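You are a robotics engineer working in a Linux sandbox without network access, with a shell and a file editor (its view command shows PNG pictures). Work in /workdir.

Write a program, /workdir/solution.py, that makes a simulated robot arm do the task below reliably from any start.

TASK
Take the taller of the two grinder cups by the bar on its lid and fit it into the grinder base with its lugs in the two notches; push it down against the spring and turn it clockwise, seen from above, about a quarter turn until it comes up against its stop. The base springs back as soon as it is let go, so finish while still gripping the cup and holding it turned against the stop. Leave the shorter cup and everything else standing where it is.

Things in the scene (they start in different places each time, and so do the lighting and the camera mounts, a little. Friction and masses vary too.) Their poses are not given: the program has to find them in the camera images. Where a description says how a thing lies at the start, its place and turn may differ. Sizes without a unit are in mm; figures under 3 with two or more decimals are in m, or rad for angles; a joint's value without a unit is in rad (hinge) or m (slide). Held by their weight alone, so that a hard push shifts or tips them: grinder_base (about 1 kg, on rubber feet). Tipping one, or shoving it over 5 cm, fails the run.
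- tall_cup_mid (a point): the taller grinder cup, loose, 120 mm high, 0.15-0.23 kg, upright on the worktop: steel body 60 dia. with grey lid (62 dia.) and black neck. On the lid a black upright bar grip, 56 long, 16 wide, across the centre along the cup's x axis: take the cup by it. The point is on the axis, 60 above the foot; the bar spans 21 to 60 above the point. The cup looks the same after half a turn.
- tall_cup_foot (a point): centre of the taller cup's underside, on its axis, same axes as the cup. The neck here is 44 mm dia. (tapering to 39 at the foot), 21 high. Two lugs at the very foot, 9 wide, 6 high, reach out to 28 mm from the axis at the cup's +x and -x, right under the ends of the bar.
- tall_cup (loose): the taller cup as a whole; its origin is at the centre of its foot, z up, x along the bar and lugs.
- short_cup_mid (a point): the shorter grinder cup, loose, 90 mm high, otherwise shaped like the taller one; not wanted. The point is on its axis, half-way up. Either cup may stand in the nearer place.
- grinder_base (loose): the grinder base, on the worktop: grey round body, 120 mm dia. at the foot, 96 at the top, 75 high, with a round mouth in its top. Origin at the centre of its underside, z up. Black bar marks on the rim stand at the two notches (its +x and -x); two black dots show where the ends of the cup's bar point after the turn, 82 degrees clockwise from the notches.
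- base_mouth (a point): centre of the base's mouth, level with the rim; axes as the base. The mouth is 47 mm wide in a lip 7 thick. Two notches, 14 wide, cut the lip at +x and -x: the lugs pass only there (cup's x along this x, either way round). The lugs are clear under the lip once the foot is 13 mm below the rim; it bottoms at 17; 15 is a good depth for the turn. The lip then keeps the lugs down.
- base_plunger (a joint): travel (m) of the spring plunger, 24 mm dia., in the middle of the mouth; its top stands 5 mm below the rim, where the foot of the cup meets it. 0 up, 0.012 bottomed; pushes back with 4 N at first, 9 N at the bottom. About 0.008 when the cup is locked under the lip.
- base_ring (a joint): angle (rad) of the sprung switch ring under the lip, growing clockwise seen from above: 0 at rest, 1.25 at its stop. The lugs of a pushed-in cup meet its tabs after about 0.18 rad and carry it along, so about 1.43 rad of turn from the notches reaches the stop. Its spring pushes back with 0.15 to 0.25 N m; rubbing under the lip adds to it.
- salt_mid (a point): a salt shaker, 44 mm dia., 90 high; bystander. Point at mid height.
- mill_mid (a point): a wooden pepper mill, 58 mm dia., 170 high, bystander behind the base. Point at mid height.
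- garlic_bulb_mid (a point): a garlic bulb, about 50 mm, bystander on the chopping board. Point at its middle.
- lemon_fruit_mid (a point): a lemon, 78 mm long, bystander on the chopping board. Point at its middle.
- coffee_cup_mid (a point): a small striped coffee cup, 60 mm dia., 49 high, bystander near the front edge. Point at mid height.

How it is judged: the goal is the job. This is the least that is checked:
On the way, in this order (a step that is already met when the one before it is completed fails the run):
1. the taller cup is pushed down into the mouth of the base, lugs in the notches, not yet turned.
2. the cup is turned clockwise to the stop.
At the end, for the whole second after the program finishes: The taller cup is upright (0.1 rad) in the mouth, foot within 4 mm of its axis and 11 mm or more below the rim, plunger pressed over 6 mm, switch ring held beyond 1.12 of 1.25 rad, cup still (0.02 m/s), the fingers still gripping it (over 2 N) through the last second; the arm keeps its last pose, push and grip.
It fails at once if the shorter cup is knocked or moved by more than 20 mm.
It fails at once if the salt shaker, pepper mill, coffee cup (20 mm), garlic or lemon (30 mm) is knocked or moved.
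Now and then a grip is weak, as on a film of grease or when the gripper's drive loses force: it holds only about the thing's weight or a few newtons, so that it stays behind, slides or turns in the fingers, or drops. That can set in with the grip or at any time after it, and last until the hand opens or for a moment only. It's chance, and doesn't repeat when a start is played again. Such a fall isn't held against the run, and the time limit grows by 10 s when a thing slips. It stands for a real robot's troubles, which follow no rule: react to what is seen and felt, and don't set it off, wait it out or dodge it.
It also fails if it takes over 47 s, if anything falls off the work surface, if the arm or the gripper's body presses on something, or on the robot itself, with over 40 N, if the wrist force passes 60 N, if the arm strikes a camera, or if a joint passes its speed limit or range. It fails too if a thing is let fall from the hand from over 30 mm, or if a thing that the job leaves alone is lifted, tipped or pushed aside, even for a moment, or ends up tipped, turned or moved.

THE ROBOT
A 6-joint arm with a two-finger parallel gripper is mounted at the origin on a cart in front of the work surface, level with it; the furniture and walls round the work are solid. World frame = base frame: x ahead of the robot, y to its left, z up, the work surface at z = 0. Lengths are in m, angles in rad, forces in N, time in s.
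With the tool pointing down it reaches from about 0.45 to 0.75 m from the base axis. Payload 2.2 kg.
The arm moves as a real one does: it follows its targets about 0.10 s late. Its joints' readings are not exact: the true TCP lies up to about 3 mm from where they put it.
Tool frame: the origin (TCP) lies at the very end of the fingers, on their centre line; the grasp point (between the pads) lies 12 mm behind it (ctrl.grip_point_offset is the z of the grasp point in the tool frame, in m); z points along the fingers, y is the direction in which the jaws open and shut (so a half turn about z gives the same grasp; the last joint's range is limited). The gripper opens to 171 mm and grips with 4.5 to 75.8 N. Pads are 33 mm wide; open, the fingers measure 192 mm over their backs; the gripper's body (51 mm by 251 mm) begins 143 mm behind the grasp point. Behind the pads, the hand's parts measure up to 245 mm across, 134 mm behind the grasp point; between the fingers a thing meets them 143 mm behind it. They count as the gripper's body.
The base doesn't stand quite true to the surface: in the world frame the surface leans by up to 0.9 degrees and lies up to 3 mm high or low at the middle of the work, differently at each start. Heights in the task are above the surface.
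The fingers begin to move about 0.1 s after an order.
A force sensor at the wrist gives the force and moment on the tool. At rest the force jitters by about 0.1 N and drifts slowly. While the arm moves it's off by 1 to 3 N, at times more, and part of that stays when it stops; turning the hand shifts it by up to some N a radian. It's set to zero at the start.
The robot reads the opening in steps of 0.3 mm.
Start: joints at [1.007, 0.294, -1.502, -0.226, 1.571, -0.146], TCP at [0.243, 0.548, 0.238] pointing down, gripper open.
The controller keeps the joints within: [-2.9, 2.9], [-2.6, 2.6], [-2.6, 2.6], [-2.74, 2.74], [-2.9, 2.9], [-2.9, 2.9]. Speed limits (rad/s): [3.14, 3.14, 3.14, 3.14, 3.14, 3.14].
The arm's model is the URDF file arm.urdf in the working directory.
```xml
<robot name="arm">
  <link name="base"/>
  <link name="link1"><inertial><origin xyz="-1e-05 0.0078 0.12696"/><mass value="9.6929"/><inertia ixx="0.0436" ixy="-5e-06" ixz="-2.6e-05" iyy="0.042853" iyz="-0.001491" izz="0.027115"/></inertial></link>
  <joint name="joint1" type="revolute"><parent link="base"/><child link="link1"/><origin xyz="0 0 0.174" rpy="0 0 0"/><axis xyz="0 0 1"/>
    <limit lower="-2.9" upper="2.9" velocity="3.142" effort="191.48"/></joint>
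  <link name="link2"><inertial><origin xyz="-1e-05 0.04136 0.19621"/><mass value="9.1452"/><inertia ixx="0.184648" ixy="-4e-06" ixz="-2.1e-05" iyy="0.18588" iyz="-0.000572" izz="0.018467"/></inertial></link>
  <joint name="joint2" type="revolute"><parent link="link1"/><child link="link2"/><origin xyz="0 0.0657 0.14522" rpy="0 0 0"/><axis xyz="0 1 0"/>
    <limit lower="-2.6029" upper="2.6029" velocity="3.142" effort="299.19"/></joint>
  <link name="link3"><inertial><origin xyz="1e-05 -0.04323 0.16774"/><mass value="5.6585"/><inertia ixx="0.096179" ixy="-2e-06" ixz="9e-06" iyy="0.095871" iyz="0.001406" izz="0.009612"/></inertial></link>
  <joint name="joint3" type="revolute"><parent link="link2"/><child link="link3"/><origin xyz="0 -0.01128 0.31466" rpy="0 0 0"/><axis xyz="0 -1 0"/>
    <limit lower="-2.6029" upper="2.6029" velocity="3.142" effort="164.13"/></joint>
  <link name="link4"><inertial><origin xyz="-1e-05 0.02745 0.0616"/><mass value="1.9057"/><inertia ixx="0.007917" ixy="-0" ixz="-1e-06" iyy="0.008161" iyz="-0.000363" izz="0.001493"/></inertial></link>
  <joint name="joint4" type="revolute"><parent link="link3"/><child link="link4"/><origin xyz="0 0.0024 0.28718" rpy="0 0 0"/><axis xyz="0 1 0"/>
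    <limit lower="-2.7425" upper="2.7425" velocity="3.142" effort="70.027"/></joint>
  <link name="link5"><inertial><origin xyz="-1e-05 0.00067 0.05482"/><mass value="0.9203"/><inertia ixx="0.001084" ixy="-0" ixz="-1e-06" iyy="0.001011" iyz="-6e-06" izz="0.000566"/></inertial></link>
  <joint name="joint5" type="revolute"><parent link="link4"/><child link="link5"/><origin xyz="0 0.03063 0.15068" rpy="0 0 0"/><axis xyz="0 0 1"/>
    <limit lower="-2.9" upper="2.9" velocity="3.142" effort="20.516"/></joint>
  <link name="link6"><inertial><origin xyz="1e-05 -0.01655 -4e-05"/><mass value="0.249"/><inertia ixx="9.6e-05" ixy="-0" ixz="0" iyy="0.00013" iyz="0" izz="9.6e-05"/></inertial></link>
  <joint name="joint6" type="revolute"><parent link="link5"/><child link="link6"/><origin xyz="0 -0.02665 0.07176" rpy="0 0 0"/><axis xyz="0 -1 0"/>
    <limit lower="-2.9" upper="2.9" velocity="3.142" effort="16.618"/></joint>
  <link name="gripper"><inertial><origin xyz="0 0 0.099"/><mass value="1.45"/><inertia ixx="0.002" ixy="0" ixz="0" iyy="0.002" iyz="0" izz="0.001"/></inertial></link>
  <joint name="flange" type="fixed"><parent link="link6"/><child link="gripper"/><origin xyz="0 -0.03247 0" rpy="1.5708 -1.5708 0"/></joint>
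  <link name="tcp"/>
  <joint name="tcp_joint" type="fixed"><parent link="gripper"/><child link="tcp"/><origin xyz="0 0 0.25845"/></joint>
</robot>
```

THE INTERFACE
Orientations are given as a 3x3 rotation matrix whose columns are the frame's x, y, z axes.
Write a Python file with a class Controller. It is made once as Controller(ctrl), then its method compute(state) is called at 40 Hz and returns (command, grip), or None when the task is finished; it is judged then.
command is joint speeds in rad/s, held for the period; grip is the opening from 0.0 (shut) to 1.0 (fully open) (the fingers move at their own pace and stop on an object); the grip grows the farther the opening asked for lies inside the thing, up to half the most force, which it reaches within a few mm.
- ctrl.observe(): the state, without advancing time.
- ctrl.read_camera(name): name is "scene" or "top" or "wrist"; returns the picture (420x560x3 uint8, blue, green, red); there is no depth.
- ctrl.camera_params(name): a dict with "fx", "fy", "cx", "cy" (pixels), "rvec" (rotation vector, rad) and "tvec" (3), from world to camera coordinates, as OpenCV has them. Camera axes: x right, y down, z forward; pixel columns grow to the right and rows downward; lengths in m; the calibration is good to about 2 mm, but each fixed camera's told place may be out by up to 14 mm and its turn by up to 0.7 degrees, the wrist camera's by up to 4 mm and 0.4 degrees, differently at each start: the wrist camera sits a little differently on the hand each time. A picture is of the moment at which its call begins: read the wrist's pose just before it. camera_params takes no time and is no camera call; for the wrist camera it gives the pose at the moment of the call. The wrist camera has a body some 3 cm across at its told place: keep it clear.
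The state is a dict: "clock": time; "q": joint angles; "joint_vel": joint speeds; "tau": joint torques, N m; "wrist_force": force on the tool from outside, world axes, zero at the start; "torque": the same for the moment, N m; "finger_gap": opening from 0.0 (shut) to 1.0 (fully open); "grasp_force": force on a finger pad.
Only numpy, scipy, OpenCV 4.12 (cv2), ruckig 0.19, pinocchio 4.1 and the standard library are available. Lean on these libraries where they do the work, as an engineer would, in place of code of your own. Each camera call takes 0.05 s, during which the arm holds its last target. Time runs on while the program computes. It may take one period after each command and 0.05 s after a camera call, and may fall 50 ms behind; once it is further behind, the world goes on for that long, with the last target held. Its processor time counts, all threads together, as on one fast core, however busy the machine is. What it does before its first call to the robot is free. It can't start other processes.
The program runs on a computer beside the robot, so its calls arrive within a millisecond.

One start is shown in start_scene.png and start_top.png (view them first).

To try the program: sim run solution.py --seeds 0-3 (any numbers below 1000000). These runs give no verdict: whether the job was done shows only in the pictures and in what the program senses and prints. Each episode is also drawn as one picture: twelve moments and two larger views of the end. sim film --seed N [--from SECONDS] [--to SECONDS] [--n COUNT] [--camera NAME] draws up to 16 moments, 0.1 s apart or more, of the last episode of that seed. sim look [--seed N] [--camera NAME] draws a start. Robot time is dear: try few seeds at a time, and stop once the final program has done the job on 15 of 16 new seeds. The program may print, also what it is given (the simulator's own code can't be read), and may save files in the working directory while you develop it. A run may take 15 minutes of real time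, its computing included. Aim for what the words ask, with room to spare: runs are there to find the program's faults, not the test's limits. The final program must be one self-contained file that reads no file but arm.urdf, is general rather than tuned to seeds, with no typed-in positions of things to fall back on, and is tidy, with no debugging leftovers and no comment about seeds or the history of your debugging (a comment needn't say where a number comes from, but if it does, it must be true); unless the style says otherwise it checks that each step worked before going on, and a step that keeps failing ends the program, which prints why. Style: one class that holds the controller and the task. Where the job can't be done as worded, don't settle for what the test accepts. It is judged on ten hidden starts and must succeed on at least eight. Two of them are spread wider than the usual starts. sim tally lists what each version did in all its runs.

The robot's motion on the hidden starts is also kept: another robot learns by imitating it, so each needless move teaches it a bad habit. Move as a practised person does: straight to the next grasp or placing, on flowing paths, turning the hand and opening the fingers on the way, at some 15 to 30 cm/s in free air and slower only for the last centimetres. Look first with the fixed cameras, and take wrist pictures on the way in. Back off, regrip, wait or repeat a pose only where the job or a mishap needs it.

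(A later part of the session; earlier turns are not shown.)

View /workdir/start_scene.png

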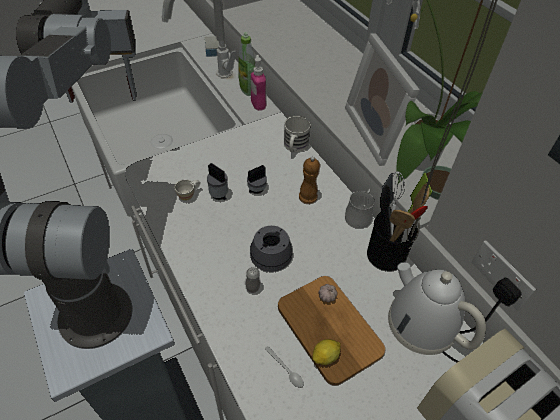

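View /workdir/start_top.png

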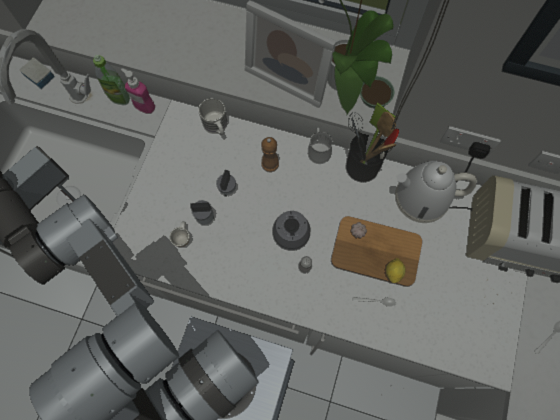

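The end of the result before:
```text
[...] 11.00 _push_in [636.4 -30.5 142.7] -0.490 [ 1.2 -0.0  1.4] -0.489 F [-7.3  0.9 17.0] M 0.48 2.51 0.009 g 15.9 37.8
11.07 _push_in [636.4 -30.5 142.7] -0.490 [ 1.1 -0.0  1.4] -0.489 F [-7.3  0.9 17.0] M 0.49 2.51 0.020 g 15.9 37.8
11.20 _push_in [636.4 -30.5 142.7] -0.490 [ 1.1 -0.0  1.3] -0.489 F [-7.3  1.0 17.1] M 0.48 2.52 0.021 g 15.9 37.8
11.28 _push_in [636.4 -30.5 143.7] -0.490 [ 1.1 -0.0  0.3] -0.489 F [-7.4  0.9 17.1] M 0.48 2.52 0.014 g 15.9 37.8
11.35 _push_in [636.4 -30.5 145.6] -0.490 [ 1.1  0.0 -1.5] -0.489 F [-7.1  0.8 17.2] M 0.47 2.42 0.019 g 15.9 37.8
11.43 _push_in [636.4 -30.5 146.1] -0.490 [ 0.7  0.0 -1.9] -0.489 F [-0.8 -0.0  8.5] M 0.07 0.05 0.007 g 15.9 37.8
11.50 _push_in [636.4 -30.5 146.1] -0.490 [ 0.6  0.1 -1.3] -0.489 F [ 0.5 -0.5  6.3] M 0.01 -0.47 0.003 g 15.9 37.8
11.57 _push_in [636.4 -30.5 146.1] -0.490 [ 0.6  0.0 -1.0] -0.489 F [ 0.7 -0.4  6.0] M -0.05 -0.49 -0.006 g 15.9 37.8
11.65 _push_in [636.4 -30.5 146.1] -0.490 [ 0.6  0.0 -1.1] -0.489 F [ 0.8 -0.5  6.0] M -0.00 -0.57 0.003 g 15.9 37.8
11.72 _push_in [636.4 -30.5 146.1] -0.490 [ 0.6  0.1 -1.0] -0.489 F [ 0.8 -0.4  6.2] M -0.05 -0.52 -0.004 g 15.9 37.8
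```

```bash
cd /workdir; cp data/r1.pkl data/cal1.pkl; cp data/r2.pkl data/cal2.pkl; cp data/r0.pkl data/cal0.pkl; python3 dev/ov.py 1
```

View /workdir/m.png

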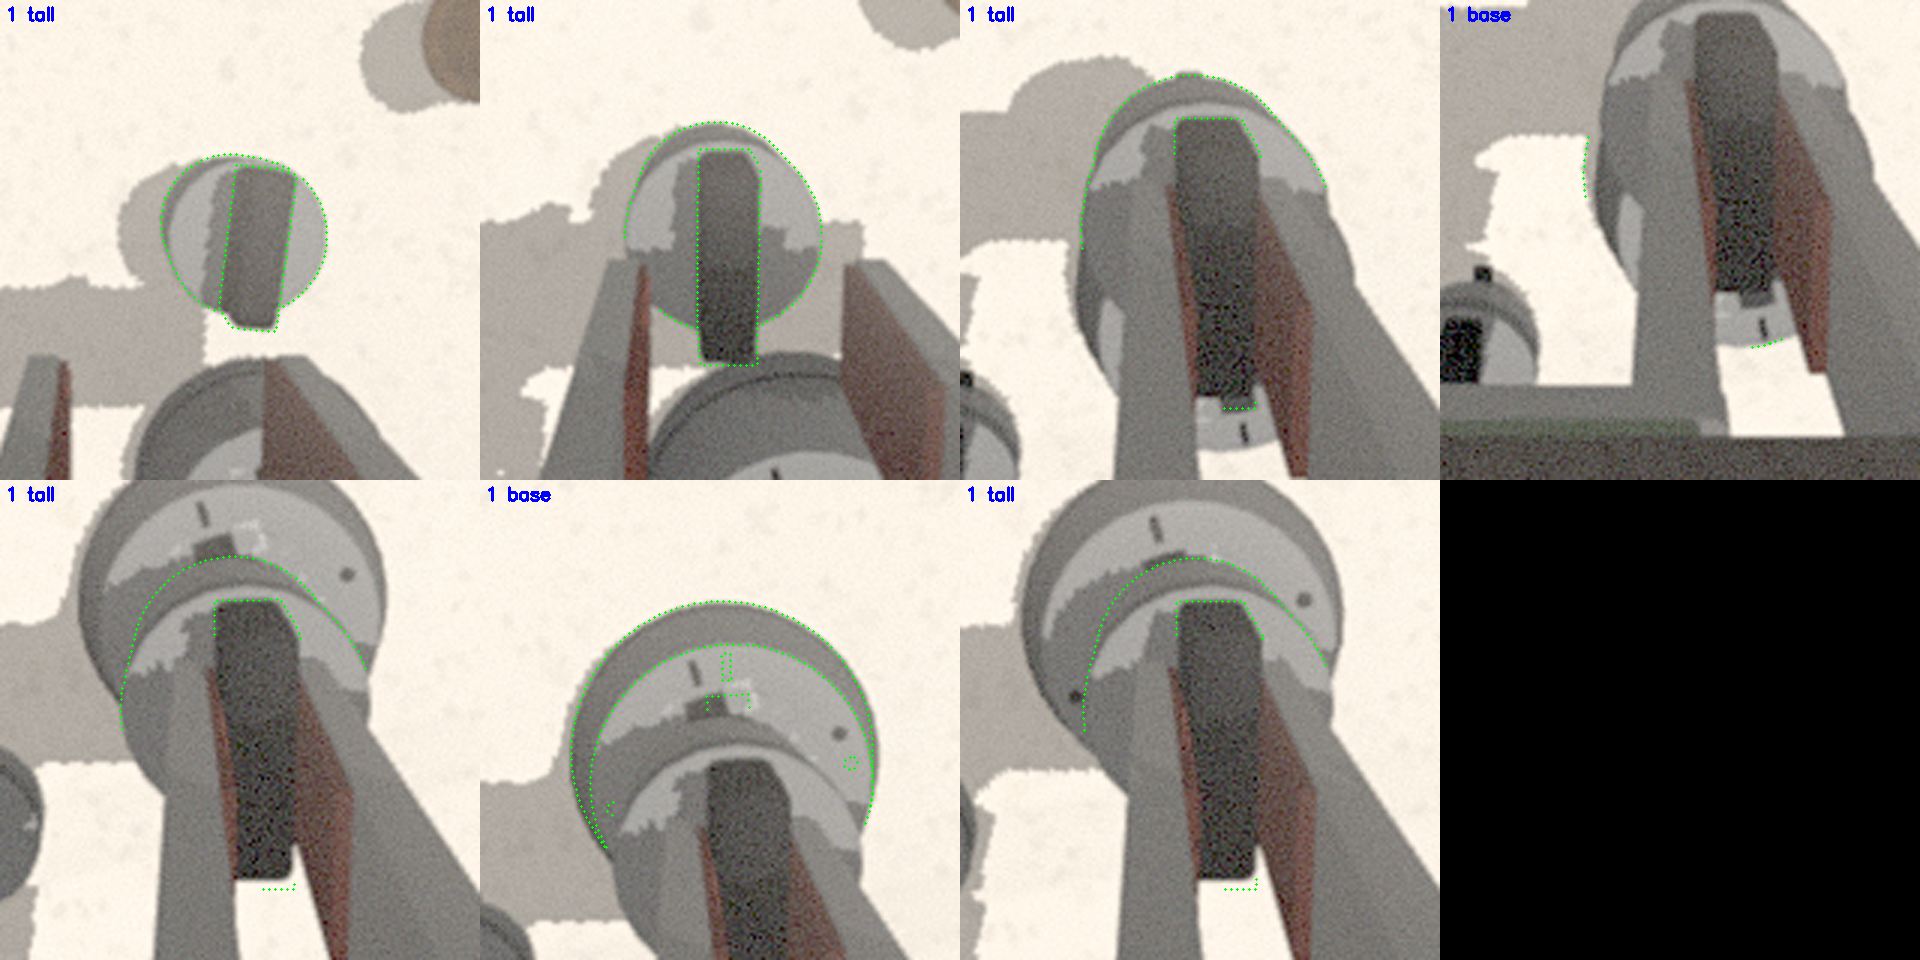

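```bash
cd /workdir; cat > dev/ba.py <<'E'
import sys,pickle;sys.path.insert(0,'.')
from solution import *
from scipy.optimize import least_squares
np.set_printoptions(precision=2,suppress=True,linewidth=170)
class Fake:
    def observe(s):return s.st
    def camera_params(s,n):return s.p
    def read_camera(s,n):return s.im
fk=Fake();c=Controller(fk);inv=np.linalg.inv
OBS=[];OBJ={};MO={}
def meas(s,key,v,name,pose,inhand,mount):
    vv=c._in_hand(v) if inhand else v
    if inhand: vv['covers']=vv['covers'][:2] if name!='pads' else []
    else:
        if len(c._outline(vv,c.shapes[name],pose,2)[0])<90:return
        sc,pose=c._search([vv],name,pose[:3,3],.006,.001,[np.arctan2(pose[1,0],pose[0,0])])
        if sc<.45:return
    pose=c._refine([vv],name,pose,pose,[.01,.01,.005,.005,.005,.05])
    for k in range(len(c.shapes[name])):
        n0=len(c._outline(vv,c.shapes[name][:k],pose,2)[0]) if k else 0
        P,N=c._outline(vv,c.shapes[name][:k+1],pose,2);P,N=P[n0:],N[n0:]
        if not len(P):continue
        _,m,w=c._edge_terms(vv,pose,P,N,2.)
        px=c._project(vv,c._apply(pose,P))+m[:,None]*N
        OBS.append((s,key,v['from_world']@v['hand']@inv(mount),np.eye(4) if inhand else inv(v['hand']),P,N,px,np.sqrt(w/2),name,k))
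for s,h in((0,'542'),(1,'501'),(2,None)):
    d=pickle.load(open(f'data/cal{s}.pkl','rb'));F=d['F'];c.shapes=d['shapes'];mount=F[0][5];MO[s]=mount
    cup,held,base=F[2][5],F[3][5],F[6][5]
    if s==1: base=base@c._pose((0,0,0),np.radians(14))
    OBJ[s,'cup']=cup;OBJ[s,'base']=base;OBJ[s,'held']=c._pose(held[:3,3]*(1,0,1),0)
    V=[c._toned(dict(v,picture=v['picture'].astype(np.float32)),cv2.cvtColor(v['picture'].astype(np.float32),cv2.COLOR_BGR2GRAY)) for n,t,v in d['V'] if n=='wrist']
    red,rest=V[0]['picture'][...,2],V[0]['picture'][...,:2].sum(2)
    meas(s,None,c._toned(V[0],cv2.GaussianBlur(rest*red.mean()/rest.mean()-red,(0,0),.9)),'pads',mount,True,np.eye(4))
    for v in V[1:3]: meas(s,'cup',v,'tall',cup,False,mount)
    meas(s,'held',V[3],'tall',held,True,mount)
    for v in V[1:17]: meas(s,'base',v,'base',base,False,mount)
    if h:
        c.mount=mount
        for i,(fk.st,fk.p,fk.im) in enumerate(pickle.load(open(f'data/hover_{h}.pkl','rb'))[1]):
            if i in(0,4):continue
            v=c._view('wrist');meas(s,'cup',v,'tall',cup,False,mount);meas(s,'base',v,'base',base,False,mount)
K=list(OBJ);f0,c0=v['focal'],v['centre'];print(len(OBS))
E=lambda t:pin.exp6(t*1e-3).homogeneous
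def res(x,sig,split=False):
    g=x[:10];M=[E(x[10+6*i:16+6*i]) for i in range(3)];O={k:OBJ[k]@E(x[28+6*i:34+6*i]) for i,k in enumerate(K)};R=[]
    for s,key,C,Hi,P,N,px,w,name,k in OBS:
        if key is None: P=P+1e-3*np.c_[g[5]+g[9]*P[:,0]/.0154,g[6]*np.sign(P[:,1]),g[7]+(g[8]-g[7])*(P[:,2]-.0044)/.084]
        p=c._apply(C@M[s]@Hi@(O[s,key] if key else np.eye(4)),P);u=p[:,:2]/p[:,2:]
        u=u*(1+g[3]*.01*(u*u).sum(1,keepdims=True))*f0*(1+g[0]*.01)+c0+g[1:3]
        R.append((((px-u)*N).sum(1)-g[4])*w)
    if split:return R,O
    pr=np.concatenate([sig]+[[2.3]*3+[4]*3]*3+[[50,.1,50,1,8,1] if k[1]=='held' else [50,50,50,10,10,500] for k in K])
    return np.concatenate([np.sign(r)*.4*np.sqrt(np.log1p((r/.4)**2)) for r in R]+[.5*x/pr])
for sig in([1e-3]*4+[1]+[3]*5,[1,3,3,1e-3,1]+[3]*5,[1,3,3,5,1]+[3]*5):
    r=least_squares(res,np.zeros(28+6*len(K)),args=(sig,),max_nfev=15);x=r.x
    print('cost',r.cost,'f%,cx,cy,k1%,bias | padx,pady,z0,z1,w',x[:10]);
    for s in range(3):print(' mount',x[10+6*s:16+6*s],'pads said',pin.log6(MO[s]).vector*1e3)
    R,O=res(x,sig,True)
    for k in K:print('  ',k,O[k][:3,3]*1e3,np.degrees(pin.rpy.matrixToRpy(O[k][:3,:3])))
    for nk in sorted({o[8:] for o in OBS}):
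        a=np.concatenate([r for r,o in zip(R,OBS) if o[8:]==nk]);print(nk,'%.2f/%.2f'%(np.median(a),np.median(abs(a))),end=' ')
    print()
E
time OMP_NUM_THREADS=1 python3 dev/ba.py
```

```text
254
cost 836.4931252083026 f%,cx,cy,k1%,bias | padx,pady,z0,z1,w [ 0.    0.    0.   -0.    0.1   0.25  2.7  -5.75 -3.24  0.5 ]
 mount [-3.2  -1.02 -1.53  2.63  2.64 -0.57] pads said [-0.51 -0.28  0.03  2.82  0.48  0.7 ]
 mount [-2.49  2.62 -1.81  0.1   0.71 -1.55] pads said [ 0.19  3.2  -0.24  0.49  0.46  0.48]
 mount [-3.63 -1.03 -2.88 -5.93 -1.84 -3.37] pads said [-1.03 -0.28 -1.24 -1.89  0.16 -4.6 ]
   (0, 'cup') [606.56 358.05   4.2 ] [0.21 0.31 4.82]
   (0, 'base') [539.47 -44.42   3.09] [  0.13   0.31 -33.29]
   (0, 'held') [  1.31  -0.02 -87.41] [-0.   -0.19  0.  ]
   (1, 'cup') [617.34 181.13  -1.61] [-0.43  0.88 13.13]
   (1, 'base') [505.84 123.11   2.11] [ 0.26  0.99 30.78]
   (1, 'held') [  1.87   0.02 -82.12] [-0.    0.66  0.  ]
   (2, 'cup') [618.16 330.06   1.83] [  0.28   1.4  -57.32]
   (2, 'base') [637.16 -28.9    1.3 ] [  0.76   0.48 -28.36]
   (2, 'held') [  0.66   0.1  -87.68] [-0.04  0.22 -0.  ]
('base', 0) -0.08/0.30 ('base', 1) 0.14/0.45 ('base', 2) 0.04/0.17 ('base', 3) -0.25/0.56 ('base', 4) -0.05/0.18 ('base', 5) -0.07/0.50 ('base', 6) 0.00/0.16 ('base', 7) 0.12/0.42 ('pads', 0) 0.06/0.14 ('pads', 1) -0.06/0.15 ('tall', 0) -0.32/0.38 ('tall', 1) -0.04/0.27 
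cost 794.2585213448731 f%,cx,cy,k1%,bias | padx,pady,z0,z1,w [  4.3    1.58   4.68  -0.     0.06   0.79   2.86 -13.41  -6.9    0.54]
 mount [-2.6  -0.06 -5.47  8.38 -6.16 -1.19] pads said [-0.51 -0.28  0.03  2.82  0.48  0.7 ]
 mount [-1.98  3.56 -5.81  5.68 -8.3  -2.07] pads said [ 0.19  3.2  -0.24  0.49  0.46  0.48]
 mount [-3.05 -0.06 -6.88  0.31 -9.3  -5.11] pads said [-1.03 -0.28 -1.24 -1.89  0.16 -4.6 ]
   (0, 'cup') [606.45 358.24  -7.06] [0.39 0.35 4.67]
   (0, 'base') [539.32 -44.28  -8.34] [  0.17   0.47 -33.37]
   (0, 'held') [  2.2   -0.   -93.25] [-0.02 -0.32  0.  ]
   (1, 'cup') [617.18 181.36 -12.44] [-0.26  0.93 13.08]
   (1, 'base') [505.6  123.21  -9.45] [ 0.37  1.07 30.79]
   (1, 'held') [  2.62   0.1  -88.6 ] [-0.03  0.49  0.  ]
   (2, 'cup') [618.4  329.71  -8.99] [  0.35   1.04 -57.04]
   (2, 'base') [637.07 -28.94  -9.41] [  0.7    0.56 -28.33]
   (2, 'held') [  1.06   0.14 -96.9 ] [-0.04  0.04  0.  ]
('base', 0) -0.05/0.39 ('base', 1) 0.08/0.47 ('base', 2) 0.11/0.19 ('base', 3) -0.16/0.58 ('base', 4) -0.02/0.16 ('base', 5) -0.06/0.47 ('base', 6) 0.00/0.16 ('base', 7) 0.10/0.37 ('pads', 0) 0.09/0.16 ('pads', 1) -0.08/0.15 ('tall', 0) -0.27/0.38 ('tall', 1) -0.05/0.25 
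cost 793.3085188970728 f%,cx,cy,k1%,bias | padx,pady,z0,z1,w [  4.22   0.8    4.6   -0.57   0.07   0.73   2.95 -13.37  -6.71   0.55]
 mount [-2.61 -0.58 -5.38  6.67 -5.75 -0.55] pads said [-0.51 -0.28  0.03  2.82  0.48  0.7 ]
 mount [-1.97  3.03 -5.74  3.45 -8.13 -1.53] pads said [ 0.19  3.2  -0.24  0.49  0.46  0.48]
 mount [-3.04 -0.6  -6.81 -1.86 -9.17 -4.52] pads said [-1.03 -0.28 -1.24 -1.89  0.16 -4.6 ]
   (0, 'cup') [606.56 358.13  -6.39] [0.33 0.39 4.65]
   (0, 'base') [539.34 -44.4   -7.62] [  0.13   0.48 -33.38]
   (0, 'held') [  2.16  -0.01 -93.15] [-0.01 -0.31  0.  ]
   (1, 'cup') [617.19 181.37 -11.97] [-0.27  0.95 13.07]
   (1, 'base') [505.62 123.21  -9.16] [ 0.37  1.07 30.78]
   (1, 'held') [  2.6    0.09 -88.43] [-0.03  0.49  0.  ]
   (2, 'cup') [618.38 329.72  -8.78] [  0.35   1.05 -57.06]
   (2, 'base') [637.08 -28.94  -9.15] [  0.7    0.55 -28.34]
   (2, 'held') [  1.07   0.14 -96.47] [-0.04  0.06  0.  ]
('base', 0) -0.05/0.38 ('base', 1) 0.09/0.48 ('base', 2) 0.11/0.19 ('base', 3) -0.17/0.58 ('base', 4) -0.02/0.17 ('base', 5) -0.04/0.48 ('base', 6) 0.00/0.16 ('base', 7) 0.10/0.37 ('pads', 0) 0.08/0.15 ('pads', 1) -0.07/0.15 ('tall', 0) -0.28/0.38 ('tall', 1) -0.06/0.26 

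real	0m56.704s
user	0m55.227s
sys	0m0.531s
```

```bash
cd /workdir; cat > dev/edit.py <<'E'
s=open('solution.py').read()
def between(a,b,new):
    global s
    i=s.index(a);j=s.index(b,i);s=s[:i]+new+s[j:]
def rep(a,b):
    global s
    assert s.count(a)==1,a
    s=s.replace(a,b)
between('DT = 0.025','class Controller','''DT = 0.025
LAG = 0.115                 # from a command to the arm getting there
JOINT_SPEED = 2.6
JOINT6_RANGE = (-2.3, 2.55)
MAX_GAP = 0.171
OPEN_GAP = 0.044
HAND_ROW = 318              # the hand fills the wrist picture below this row
SENSOR_ARM = 0.345          # from the wrist's force sensor to the foot of the held cup
TOOL_DOWN = np.diag([1.0, -1.0, -1.0, 1.0])

TALL, SHORT = 0.120, 0.090
BAR_WIDTH, BAR_HEIGHT = 0.016, 0.039
LID = TALL - BAR_HEIGHT
RIM = 0.075
PLUNGER_DEPTH, PLUNGER_TRAVEL = 0.005, 0.012
STOP_TURN = 1.43

GRASP_HEIGHT = LID + 0.005  # of the fingertips above the cup's foot
CARRY_HEIGHT = 0.120        # of the cup's foot: over everything near but the mill
MILL_CARRY_HEIGHT = 0.195
MILL_BERTH = 0.080          # between the axes of the carried cup and the mill
AIM_HEIGHT = 0.014          # of the cup's foot over the rim for the last picture
LOOK_HEIGHT = 0.230         # of the fingertips when looking for a lost cup
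FREE_SPEED = 0.28
FIRM_GRIP = 20.0
BOTTOMED = 12.5             # more than the plunger's spring can push back
PRESS = 19.0                # keeps the base's feet from sliding during the turn
ATTEMPTS = 4


''')
rep('''    """The task is a generator, advanced by one step in each control period."""
''','''    """The task is a generator, advanced by one step in each control period.

    A step raises RuntimeWarning for a mishap that a new grip can mend, and
    RuntimeError for one that ends the program.
    """
''')
rep('''        self.held = None            # pose of the cup in the hand
        self.touching = False
''','''        self.base = self.cup = self.short_cup = self.mill = None    # poses in the world
        self.held = None            # pose of the cup in the hand
        self.shifted = False        # the cup has moved in the fingers
        self.in_mouth = False
        self.rest = None            # wrench before the present contact; None in free air
''')
between('    def _run(self):','    def _grasp_yaw','''    def _run(self):
        self._start_path()
        yield from self._tick()
        self._survey()
        self._calibrate_wrist_camera()
        round_bar = False
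        for _ in range(ATTEMPTS):
            try:
                if not round_bar:
                    yield from self._reach()
                yield from self._grasp()
                if not self.in_mouth:
                    yield from self._carry()
                yield from self._insert()
                yield from self._turn()
                return
            except RuntimeWarning as mishap:
                print(f"Mishap: {mishap}")
            self._halt()
            round_bar = self.held is not None and (yield from self._put_down())
            yield from self._let_go(round_bar)
        raise RuntimeError(f"{ATTEMPTS} attempts have failed")

''')
between('    def _grasp_yaw','    # -------------------------------------------------------------- motion','''    def _reach(self):
        """Swing over the cup and come down round its bar, aiming by wrist pictures."""
        self.gap_order = OPEN_GAP
        yaw = self._grasp_yaw()
        hover = TALL + 0.022
        arrival = self._stroke(np.r_[self.cup[:2, 3], self.goal[2], yaw])
        lowered = self._stroke(self._over_cup(hover), speed=0.18, start=arrival - 0.45)
        views = []
        for moment, span in ((arrival - 0.28, 0.036), (lowered - 0.22, 0.008)):
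            yield from self._until(moment)
            views.append((yield from self._wrist_picture()))
            if not self._see_cup(views, span):
                raise RuntimeWarning("the cup is not where it was expected")
            aimed = self._stroke(self._over_cup(hover), duration=0.3)
        if self.cup[2, 3] < 0.6 * (SHORT - TALL):
            self.cup, self.short_cup = self.short_cup, self.cup
            self._stroke(np.r_[self.goal[:2], LOOK_HEIGHT, self.goal[3]])
            if self.cup[2, 3] < 0:
                raise RuntimeError("neither cup is as tall as the wanted one")
            yield from self._until(self.time + 0.5)
            yield from self._reach()
            return
        yield from self._until(self._stroke(self._over_cup(GRASP_HEIGHT), speed=0.12, start=aimed - 0.3) - 0.1)

    def _grasp(self):
        self.gap_order = 0.0
        deadline = self.time + 0.9
        while not self._grip_firm():
            if self.time > deadline:
                break
            yield from self._tick()
        x, _, z = (np.linalg.inv(self._hand()) @ self.cup)[:3, 3]
        self.held, self.shifted = self._pose((x, 0, z), 0), False
        yield from self._until(self.time + 0.05, self._check_grip)

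    def _carry(self):
        """Lift the cup and bring it, lugs over the notches, to just above the mouth."""
        way, to_mill = self.base[:2, 3] - self.cup[:2, 3], self.mill[:2, 3] - self.cup[:2, 3]
        nearest = way * np.clip(to_mill @ way / (way @ way + 1e-9), 0, 1)
        height = MILL_CARRY_HEIGHT if np.linalg.norm(to_mill - nearest) < MILL_BERTH else CARRY_HEIGHT
        lifted = self._stroke(np.r_[self.goal[:2], height + GRASP_HEIGHT, self.goal[3]])
        yield from self._until(lifted - 0.35, self._check_grip)
        self._see_held_cup((yield from self._wrist_picture()))
        if self.shifted:
            raise RuntimeWarning("the cup slides in the fingers")
        # From here on the mouth is the nearest safe place to renew a weak grip.
        arrival = self._stroke(np.r_[self.base[:2, 3], self.goal[2], self._entry_yaw(self.goal[3])])
        yield from self._until(arrival - 0.25, self._check_held)
        yield from self._aim(0.036)

    def _aim(self, span):
        """Close in on the mouth until a picture shows that little is left to correct."""
        for _ in range(6):
            view = yield from self._wrist_picture()
            self._check_held()
            self._see_held_cup(view)
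            if not self._see_base(view, span):          # the cup still hides it
                yield from self._until(self.time + 0.15, self._check_held)
                continue
            span = 0.008
            goal = self._over_mouth(AIM_HEIGHT)
            close = (np.abs(goal - self.goal) < (0.004, 0.004, 0.008, 0.06)).all()
            arrival = self._stroke(goal, duration=0.2 if close else 0.55)
            if close:
                yield from self._until(self._stroke(self._over_mouth(0.006), duration=0.3) - 0.15)
                return
            yield from self._until(arrival - 0.05, self._check_held)
        raise RuntimeError("the cup cannot be lined up with the mouth")

    def _insert(self):
        """Push the cup down until it bottoms; if it stands on the rim instead, aim again."""
        for _ in range(ATTEMPTS):
            self.rest = np.mean(self.wrenches, axis=0)
            while self._felt()[2] < BOTTOMED:
                self._check_held()
                if self._depth(LID) > 0.028:
                    raise RuntimeError("nothing pushes back where the base should be")
                yield from self._press(min(0.025, 0.0017 * (15 - self._felt()[2])))
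            self._halt()
            if self._depth(LID) < PLUNGER_DEPTH:        # in doubt, unless the cup hangs low
                self._see_held_cup((yield from self._wrist_picture()))
            self.in_mouth = self._depth(-self.held[2, 3]) > 0.009
            if self.in_mouth and self.shifted:
                raise RuntimeWarning("the cup has moved in the fingers")
            if self.in_mouth:
                return
            print("Mishap: the cup stands on the rim")
            yield from self._until(self._stroke(self._over_mouth(AIM_HEIGHT)), self._check_held)
            self.rest = None
            yield from self._aim(0.012)
        raise RuntimeError("the cup does not go into the mouth")

    def _turn(self):
        """Turn clockwise, pressing, until the stop is felt and the dots on the rim confirm it."""
        left = STOP_TURN
        for attempt in range(ATTEMPTS):
            if self.state["q"][5] + left > 2.78:
                raise RuntimeError("the wrist has no turn left")
            force = PRESS + 4 * attempt
            slowing = self._stroke(self.goal - (0, 0, 0, max(left - 0.09, 0)), spin=1.2)
            end = self._stroke(self.goal - (0, 0, 0, 0.15), spin=0.2, start=slowing - 0.18)
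            while self.time < slowing:
                yield from self._hold_down(force)
            drag = np.mean(self.wrenches, axis=0)[5]
            while self.time < end and self.state["torque"][2] < drag + 0.08:
                yield from self._hold_down(force)
            self._halt()
            for _ in range(6):
                yield from self._hold_down(force)
            view = yield from self._wrist_picture()
            self._check_grip()
            if not self._see_base(view, 0.008):
                left = 0.0
                continue
            left = self.goal[3] + STOP_TURN - self._yaw(self.base, self.goal[3] + 1.0)
            if left < 0.05 and self._felt()[5] > 0.15:
                return
        raise RuntimeError("the cup does not come up against the stop")

    def _put_down(self):
        """Take the load off a badly held cup; returns whether the fingers are still round its bar."""
        if self._gap() < BAR_WIDTH / 2:
            return False
        if self.in_mouth:           # back to the notches and up, or the springs would throw it out
            self._see_base((yield from self._wrist_picture()), 0.008)
            notches = self._yaw(self.base, self.goal[3] + STOP_TURN / 2)
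            yield from self._until(self._stroke(np.r_[self.goal[:3], notches]))
            hand = self._hand()
            yield from self._until(self._stroke(np.r_[hand[:3, 3] + (0, 0, PLUNGER_TRAVEL), notches], speed=0.04))
            self.cup = self.base @ self._pose((0, 0, RIM - PLUNGER_DEPTH), 0)
        else:                       # straight down to where it stood
            foot = self.goal[2] + self.held[2, 3] - self.cup[2, 3]
            if foot > 0.010:
                yield from self._until(self._stroke(self.goal - (0, 0, foot - 0.008, 0), speed=0.2))
            self.rest = np.mean(self.wrenches, axis=0)
            end = self._stroke(np.r_[self.goal[:2], self.cup[2, 3] + GRASP_HEIGHT, self.goal[3]], speed=0.02)
            while self.time < end and self._felt()[2] < 5:
                yield from self._tick()
            self._halt()
        return self._gap() > BAR_WIDTH / 2

    def _let_go(self, round_bar):
        """Open the hand and see where the cup stands now."""
        self.gap_order = OPEN_GAP
        self.held = self.rest = None
        if round_bar:
            yield from self._until(self.time + 0.4)
            self._see_cup([(yield from self._wrist_picture())], 0.010)
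            yield from self._until(self._stroke(self._over_cup(GRASP_HEIGHT), speed=0.1))
        else:
            risen = self._stroke(np.r_[self.goal[:2], max(self.goal[2], LOOK_HEIGHT), self.goal[3]])
            yield from self._until(max(risen, self.time + 0.6))
            for _ in range(ATTEMPTS):
                if self._find_lost_cup((yield from self._wrist_picture())):
                    return
                yield from self._until(self.time + 0.3)         # it may still be rocking
            raise RuntimeError("the taller cup is not to be seen standing upright")

    def _grip_firm(self):
        return self.state["grasp_force"] > FIRM_GRIP and abs(self._gap() - BAR_WIDTH) < 0.003

    def _check_held(self):
        if self._gap() < BAR_WIDTH / 2:
            raise RuntimeWarning("the cup is not in the fingers")

    def _check_grip(self):
        self._check_held()
        if not (self._grip_firm() or any(self.grips)):
            raise RuntimeWarning("the grip is weak")

    def _over_cup(self, height):
        """Hand place with the fingertips at a height over the cup's foot, pads along the bar."""
        return np.r_[self._apply(self.cup, np.array([0, 0, LID]))[:2], self.cup[2, 3] + height,
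                     self._yaw(self.cup, self.goal[3])]

    def _over_mouth(self, height):
        """Hand place that puts the cup's foot at a height over the mouth, lugs over the notches."""
        yaw = self._yaw(self.base, self.goal[3])
        foot = self._apply(self.base, np.array([0, 0, RIM])) + (0, 0, height)
        return np.r_[foot - self._apply(self._pose((0, 0, 0), yaw), self.held[:3, 3]), yaw]

    def _depth(self, below_fingers):
        """How far under the rim a point below the fingertips is."""
        return self.base[2, 3] + RIM - self._hand()[2, 3] + below_fingers

    def _grasp_yaw(self):
        """Of the two ways to take the bar, the one with the least turning in all."""
        return min(self._headings(self.cup, 0.0),
                   key=lambda yaw: 0.7 * abs(yaw - self.goal[3]) + abs(self._entry_yaw(yaw) - yaw))

    def _entry_yaw(self, near):
        return min(self._headings(self.base, STOP_TURN), key=lambda yaw: abs(yaw - near))

    def _headings(self, pose, turn):
        """Hand headings along a pose's x axis that leave the last joint room for a turn."""
        neutral = np.arctan2(pose[1, 3], pose[0, 3]) - np.arcsin(0.087 / np.hypot(*pose[:2, 3]))
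        return [yaw for yaw in self._yaw(pose, neutral) + np.pi * np.arange(-1, 2)
                if JOINT6_RANGE[0] < neutral - yaw < JOINT6_RANGE[1] - turn]

''')
rep('''        self.wrenches = deque(maxlen=8)
''','''        self.wrenches = deque(maxlen=8)
        self.grips = deque(maxlen=2)
''')
rep('''    def _until(self, time):
        while self.time < time:
            yield from self._tick()
''','''    def _until(self, time, check=None):
        while self.time < time:
            yield from self._tick()
            if check:
                check()

    def _press(self, speed):
        """One period of going down at a speed, giving way to side forces on the cup's foot."""
        moment = self._felt()[3:]
        side = np.array([-moment[1], moment[0]]) / SENSOR_ARM
        give = np.clip(0.0006 * (side - np.clip(side, -0.4, 0.4)), -0.005, 0.005)
        step = DT * np.r_[give, -speed, 0]
        self.origin, self.goal = self.origin + step, self.goal + step
        yield from self._tick()

    def _hold_down(self, force):
        self._check_grip()
        yield from self._press(0.0004 * (force - self._felt()[2]))
''')
rep('''        if not self.touching:
''','''        self.grips.append(self._grip_firm())
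        if self.rest is None:       # learn how far the joints settle from their targets
''')
rep('''        self.shapes["pads"] = [(self._box((-0.0154, 0.0154), [side * self._gap() / 2], (0.0044, 0.0883)), 1)
                               for side in (-1, 1)]
''','')
rep('''        return dict(tall=cup(TALL), short=cup(SHORT), base=base, mill=mill)''','''        # The pads of the open hand, as measured in wrist pictures.
        pads = [(self._box((-0.0157, 0.0162), [y], (-0.0013, 0.0851)), 1) for y in (-0.0883, 0.0883)]
        return dict(tall=cup(TALL), short=cup(SHORT), base=base, mill=mill, pads=pads)''')
rep('self._box((-0.028, 0.028), (-BAR_WIDTH / 2, BAR_WIDTH / 2), (lid, height))','self._box((-0.0276, 0.0276), (-0.0078, 0.0078), (lid, height))')
rep('[(0.031, lid), (0.031, lid - 0.008), (0.030, 0.021)]','[(0.0309, lid), (0.0309, lid - 0.008), (0.0299, 0.021)]')
rep('(0, 0, 0), 0.007, 0.001','(0, 0, 0), 0.009, 0.001')
between('    def _locate(','    def _view(','''    def _see_cup(self, views, span):
        """Update the standing cup's pose from the wrist pictures so far; False if it isn't there."""
        wide = span > 0.02
        yaws = self._yaw(self.cup) + np.linspace(-1, 1, 5) * (0.26 if wide else 0.08)
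        score, pose = self._search(views[-1:], "tall", self.cup[:3, 3], span, 0.002 if wide else 0.001, yaws)
        if score < 0.3:
            return False
        self.cup = self._refine(views, "tall", pose, STANDING_SPREAD)
        return True

    def _see_base(self, view, span):
        """Update the base's pose from a wrist picture; False if too little of it shows."""
        if len(self._outline(view, self.shapes["base"][-1:], self.base, 2.0)[0]) < 55:
            return False
        score, pose = self._search([view], "base", self.base[:3, 3], span, 0.0015, [self._yaw(self.base)])
        pose = self._refine([view], "base", pose, STANDING_SPREAD)
        marks, turn = self._read_marks(view, pose)
        if score < 0.25 or marks < 1.0:
            return False
        self.base = self._refine([view], "base", self._pose(pose[:3, 3], self._yaw(pose) + turn), STANDING_SPREAD)
        return True

    def _read_marks(self, view, pose):
        """About how many of the rim's four black marks show, and how far they are turned from a pose."""
        step = np.pi / 360
        angles = step * np.arange(720)
        ring = np.c_[MARK_RADIUS * np.cos(angles), MARK_RADIUS * np.sin(angles), np.full(720, RIM)]
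        pixels = self._project(view, self._apply(pose, ring))
        tone = cv2.remap(view["tone"], pixels[None].astype(np.float32), None, cv2.INTER_LINEAR)[0]
        dip = np.maximum(np.minimum(np.roll(tone, 11), np.roll(tone, -11)) - tone, 0)
        dip = dip ** 2 / (dip ** 2 + 16) * self._in_sight(view, pixels, [])
        turns = np.arange(-90, 91)
        dot = -round(STOP_TURN / step)
        marks = dip[(turns[:, None] + (0, 360, dot, dot + 360)) % 720].sum(axis=1)
        best = np.convolve(marks, np.ones(5), "same").argmax()
        return marks[best], step * turns[best]

    def _see_held_cup(self, view):
        """Update the cup's pose in the hand, and note if it has slid or swung between the pads."""
        view = dict(self._in_hand(view), covers=view["covers"][:2])
        slides = np.mgrid[-0.006:0.0061:0.001, 0:1, -0.034:0.0341:0.002].reshape(3, -1).T
        slides = slides[np.abs(self.held[2, 3] + slides[:, 2] + LID + 0.018) < 0.021]
        matches = []
        for swing in np.linspace(-0.15, 0.15, 7):
            pose = pin.exp6(np.array([0, 0, 0, 0, swing, 0])).homogeneous @ self.held
            scores = self._match(view, "tall", pose, slides, exact=True)
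            scores -= 4 * np.linalg.norm(slides, axis=1) + 0.5 * abs(swing)
            matches.append((scores.max(), self._pose(slides[scores.argmax()], 0) @ pose))
        seen = self._refine([view], "tall", self._best(matches)[1], HELD_SPREAD)
        change = pin.log6(np.linalg.inv(self.held) @ seen).vector
        self.shifted |= bool(np.linalg.norm(change[:3]) > 0.007 or abs(change[4]) > 0.045)
        self.held = seen

    def _find_lost_cup(self, wrist):
        """Look for the cup standing below the hand, on the worktop or on the base."""
        yaws = np.arange(12) * np.pi / 12
        below = np.r_[self.goal[:2], self.base[2, 3]]
        places = [(below + (x, y, 0), 0.03) for x in (-0.06, 0, 0.06) for y in (-0.06, 0, 0.06)]
        places.append((self.base[:3, 3] + (0, 0, RIM), 0.036))
        for view in (wrist, self._view("scene")):
            matches = [self._search([view], "tall", place, span, 0.003, yaws) for place, span in places]
            score, pose = self._best(match for match in matches
                                     if np.linalg.norm(match[1][:2, 3] - self.short_cup[:2, 3]) > 0.045)
            if score > 0.55:
                self.cup, self.in_mouth = pose, False
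                return True
        return False

''')
rep('''FREE_SPEED = 0.28
''','''FREE_SPEED = 0.28
''')
rep('''ATTEMPTS = 4
''','''ATTEMPTS = 4

# How far a fitted pose is expected to lie from its first guess: x, y, z, roll, pitch, yaw.
STANDING_SPREAD = (0.01, 0.01, 0.005, 0.002, 0.002, 0.2)
HELD_SPREAD = (0.001, 0.0003, 0.0005, 0.001, 0.005, 0.001)
MOUNT_SPREAD = (0.003, 0.003, 0.003, 0.002, 0.002, 0.002)
''')
rep('RIM = 0.075\n','RIM = 0.075\nMARK_RADIUS = 0.041\n');rep('dot = 0.041 *','dot = MARK_RADIUS *')
rep('mount, np.eye(4), [0.003] * 3 + [0.002] * 3)','mount, MOUNT_SPREAD)')
rep('''name, pose, prior, spread):''','name, prior, spread):')
rep('''        stiffness = np.diag(1 / np.square(spread))
''','''        pose, stiffness = prior, np.diag(1 / np.square(spread))
''')
between('    def _match(','    def _refine(','''    def _match(self, view, name, pose, offsets, exact=False):
        """How well (up to 1) the picture's edges follow a shape's outline, for each offset."""
        points, normals = self._outline(view, [part for part in self.shapes[name] if part[1] > 0], pose, 2.5)
        if len(points) < 12:
            return np.zeros(len(offsets))
        points = self._apply(pose, points)
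        moved = points if exact else points.mean(axis=0)
        shifts = self._project(view, moved + offsets[:, None]) - self._project(view, moved)
        pixels = self._project(view, points).astype(np.float32) + shifts.astype(np.float32)
        edges = cv2.remap(view["edges"], pixels, None, cv2.INTER_LINEAR)
        return edges.reshape(len(offsets), -1) @ normals.ravel().astype(np.float32) / max(len(points), view["least"])

''')
rep('rows=len(picture),','rows=len(picture), least=1,')
rep('view.update(hand=hand, rows=HAND_ROW, from_world=','view.update(hand=hand, rows=HAND_ROW, least=60,\n                        from_world=')
rep('''        """A picture with its camera, its edges and the parts of it that the hand covers."""''','''        """A picture with its camera and its edges, what the hand covers of it, its usable
        rows and the least number of outline points that can earn a full score in it."""''')
rep('''        covers = [(outward, limit + 3) for outward, limit in view["covers"]]
        points, normals = [], []''','''        covers, points, normals = [], [], []''')
between('            pixels = self._project(view, self._apply(pose, on_solid))','            if darkness > 0','''            seen = self._in_sight(view, self._project(view, self._apply(pose, on_solid)), covers)
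''')
rep('''    @staticmethod
    def _hull(''','''    @staticmethod
    def _in_sight(view, pixels, covers):
        """Which pixels lie in the picture, clear of the hand and of some more convex covers."""
        seen = ((pixels > 4) & (pixels < (view["picture"].shape[1] - 5, view["rows"]))).all(axis=1)
        for outward, limit in covers + [(outward, limit + 2.5) for outward, limit in view["covers"]]:
            seen &= (pixels @ outward.T > limit).any(axis=1)
        return seen

    @staticmethod
    def _hull(''')
open('solution.py','w').write(s)
t=open('dev/tail.py').read()
t=t.replace('n,pose,prior,sp)','n,pose,sp)').replace('pose,prior,sp,r','pose,pose,sp,r')
t=t.replace("    def compute(s,st):","    def _read_marks(s,v,p):\n        r=_B._read_marks(s,v,p);s.F.pop();print('   marks %.2f %.1f rel %.3f'%(r[0],np.degrees(r[1]),s._yaw(p,s.goal[3]+1)+r[1]-s.goal[3]));return r\n    def compute(s,st):")
t=t.replace("                V=[(n,t","                if s.rest is not None:print('END depth %.1f felt'%(1e3*s._depth(-s.held[2,3])),s._felt()[:5],'%.2f grip %.0f'%(s._felt()[5],st['grasp_force']))\n                V=[(n,t")
t=t.replace("'_wrist_picture')","'_wrist_picture','_press','_hold_down')")
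open('dev/tail.py','w').write(t)
E
python3 dev/edit.py
cat > dev/t4.py <<'E'
import sys,pickle,time;sys.path.insert(0,'.')
from solution import *
np.set_printoptions(precision=1,suppress=True,linewidth=170)
class Fake:
    def observe(s):return d['st']
    def camera_params(s,n):return d[n][0]
    def read_camera(s,n):return d[n][1]
class C(Controller):
    def _best(s,m):
        m=sorted(m,key=lambda a:-a[0]);b=m[0]
        if isinstance(b[1],tuple): s.mg='%.2f vs %.2f'%(b[0],max(a[0] for a in m if np.linalg.norm(a[1][0][:3,3]-b[1][0][:3,3])>.03))
        return b
for s in range(26):
    d=pickle.load(open(f'data/s{s}.pkl','rb'));c=C(Fake());t=time.process_time();c._survey();c._calibrate_wrist_camera()
    print(s,'%.2f'%(time.process_time()-t),*['%s %d'%(p[:2,3]*1e3,np.degrees(c._yaw(p))) for p in(c.base,c.cup,c.mill)],c.mg,pin.log6(c.mount).vector*1e3)
E
OMP_NUM_THREADS=1 python3 dev/t4.py
```

```text
0 0.54 [542.  -39.5] -29 [612.  364.7] 0 [758.1  73.2] 0 0.79 vs 0.67 [-3.2 -0.9 -1.6  2.8  0.5  0.6]
1 0.53 [501. 134.] 29 [609.4 189.5] 14 [725.8 107.8] 0 0.79 vs 0.65 [-2.5  2.7 -1.8  0.3  0.4  0.3]
2 0.52 [641.5 -19. ] -29 [623.1 339.7] -60 [692.1 139.8] 0 0.81 vs 0.66 [-3.7 -0.9 -2.8 -2.2  0.1 -4.5]
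3 0.58 [497.5 -77. ] 7 [686.9 172.2] 59 [711.7  68.4] 0 0.76 vs 0.64 [-0.9 -0.  -0.9  1.   0.7 -0.7]
4 0.54 [629.5  44.5] -29 [650.7 226.6] 45 [742.7 110.8] 0 0.80 vs 0.66 [ 0.1 -0.1 -5.3 -0.3  0.4  1.1]
5 0.55 [538.5  88. ] -14 [408.3 258.2] 45 [740.3  99.7] 0 0.81 vs 0.70 [ 2.  -1.1 -3.8 -0.6 -0.6 -4.2]
6 0.55 [647.  53.] -7 [566.1 179.8] -90 [745.8 138.9] 0 0.71 vs 0.61 [-1.3 -1.1  0.5  0.6  0.7  0.2]
7 0.51 [472.5  77.5] -22 [635.  264.2] 75 [695.3 129.8] 0 0.81 vs 0.68 [-1.2  0.9 -1.4 -0.1  1.3  1.3]
8 0.53 [666.  92.] 22 [527.8 272.1] 14 [624.2 -60.1] 0 0.78 vs 0.67 [-1.9  1.1 -1.3 -1.6 -0.1 -4.2]
9 0.54 [531. -78.] 14 [372.1 347.3] -74 [723.8 107.1] 0 0.82 vs 0.70 [-0.7 -1.8 -1.2 -0.6 -0.3 -1.1]
10 0.53 [638.5  24.5] -22 [519.4 219.1] -14 [731.6 154.5] 0 0.81 vs 0.69 [-3.   2.7 -4.5  1.8 -0.1  0.3]
11 0.51 [ 401.5 -100.5] -29 [335.3 311.6] 59 [685.   49.8] 0 0.73 vs 0.61 [-3.9 -1.7 -3.7 -3.9  0.1 -1.4]
12 0.54 [500.5 -35.5] -22 [539.  281.1] -60 [678.4 147.8] 0 0.76 vs 0.64 [ 0.1  0.5  0.2  1.1  0.8 -2.3]
13 0.56 [636.5  22. ] -14 [589.8 168.1] -60 [753.9 105.4] 0 0.79 vs 0.64 [-0.8 -2.3 -0.5 -1.4 -0.6 -1.6]
14 0.54 [622.5  19. ] 22 [365.3 296. ] -60 [686.3 116.4] 0 0.77 vs 0.54 [-2.6 -0.8 -1.9  0.5  0.  -2. ]
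15 0.53 [689.5  90. ] -29 [440.  159.3] -45 [661.7 221. ] 0 0.80 vs 0.59 [-0.8  3.7  0.2 -0.4  0.8 -1.9]
16 0.55 [614.   -5.5] -7 [611.1 220.4] 45 [682.5 108.3] 0 0.81 vs 0.68 [-3.3  0.5 -0.2 -0.8  0.3 -2. ]
17 0.50 [618.5 -57. ] -7 [368.3 229.5] 0 [710.8 124.8] 0 0.75 vs 0.65 [ 1.3  0.4  0.4 -1.8  0.  -5. ]
18 0.50 [442.  -60.5] -29 [396.6 261.5] 59 [688.6 120.3] 0 0.79 vs 0.69 [-3.4 -0.6  0.1 -0.6 -0.  -3.9]
19 0.51 [530.5 -39.5] -29 [415.9 301.8] -45 [667.6  98.5] 0 0.80 vs 0.61 [-1.8  2.1 -2.4 -0.1 -0.8 -5. ]
20 0.52 [486.  -27.5] 0 [508.2  87.5] -60 [756.3  29.9] 0 0.68 vs 0.51 [-1.2 -0.2 -1.   1.   1.7 -0.3]
21 0.46 [575.5  84. ] -29 [565.  298.1] -14 [727.1  67.6] 0 0.79 vs 0.66 [ 0.6 -0.6 -1.1 -2.  -0.7 -1.4]
22 0.51 [591.  -22.5] 7 [471.7 108.6] 0 [708.7  58.5] 0 0.77 vs 0.63 [-1.9 -0.7 -3.8 -0.4 -0.5  1.1]
23 0.52 [566.5  38.5] -29 [536.  224.4] 75 [738.8 100.5] 0 0.78 vs 0.65 [-2.2 -0.7  0.9 -1.4  1.6 -4.6]
24 0.53 [463.  43.] 0 [528.8 195.3] 14 [654.5 106.2] 0 0.81 vs 0.71 [ 2.6  3.2 -3.6  1.8 -0.6 -0.2]
25 0.53 [585.  -87.5] -7 [513.6 206. ] 59 [708.3  67.8] 0 0.73 vs 0.60 [-2.4  2.6 -2.3  1.9 -0.9  1.8]
```

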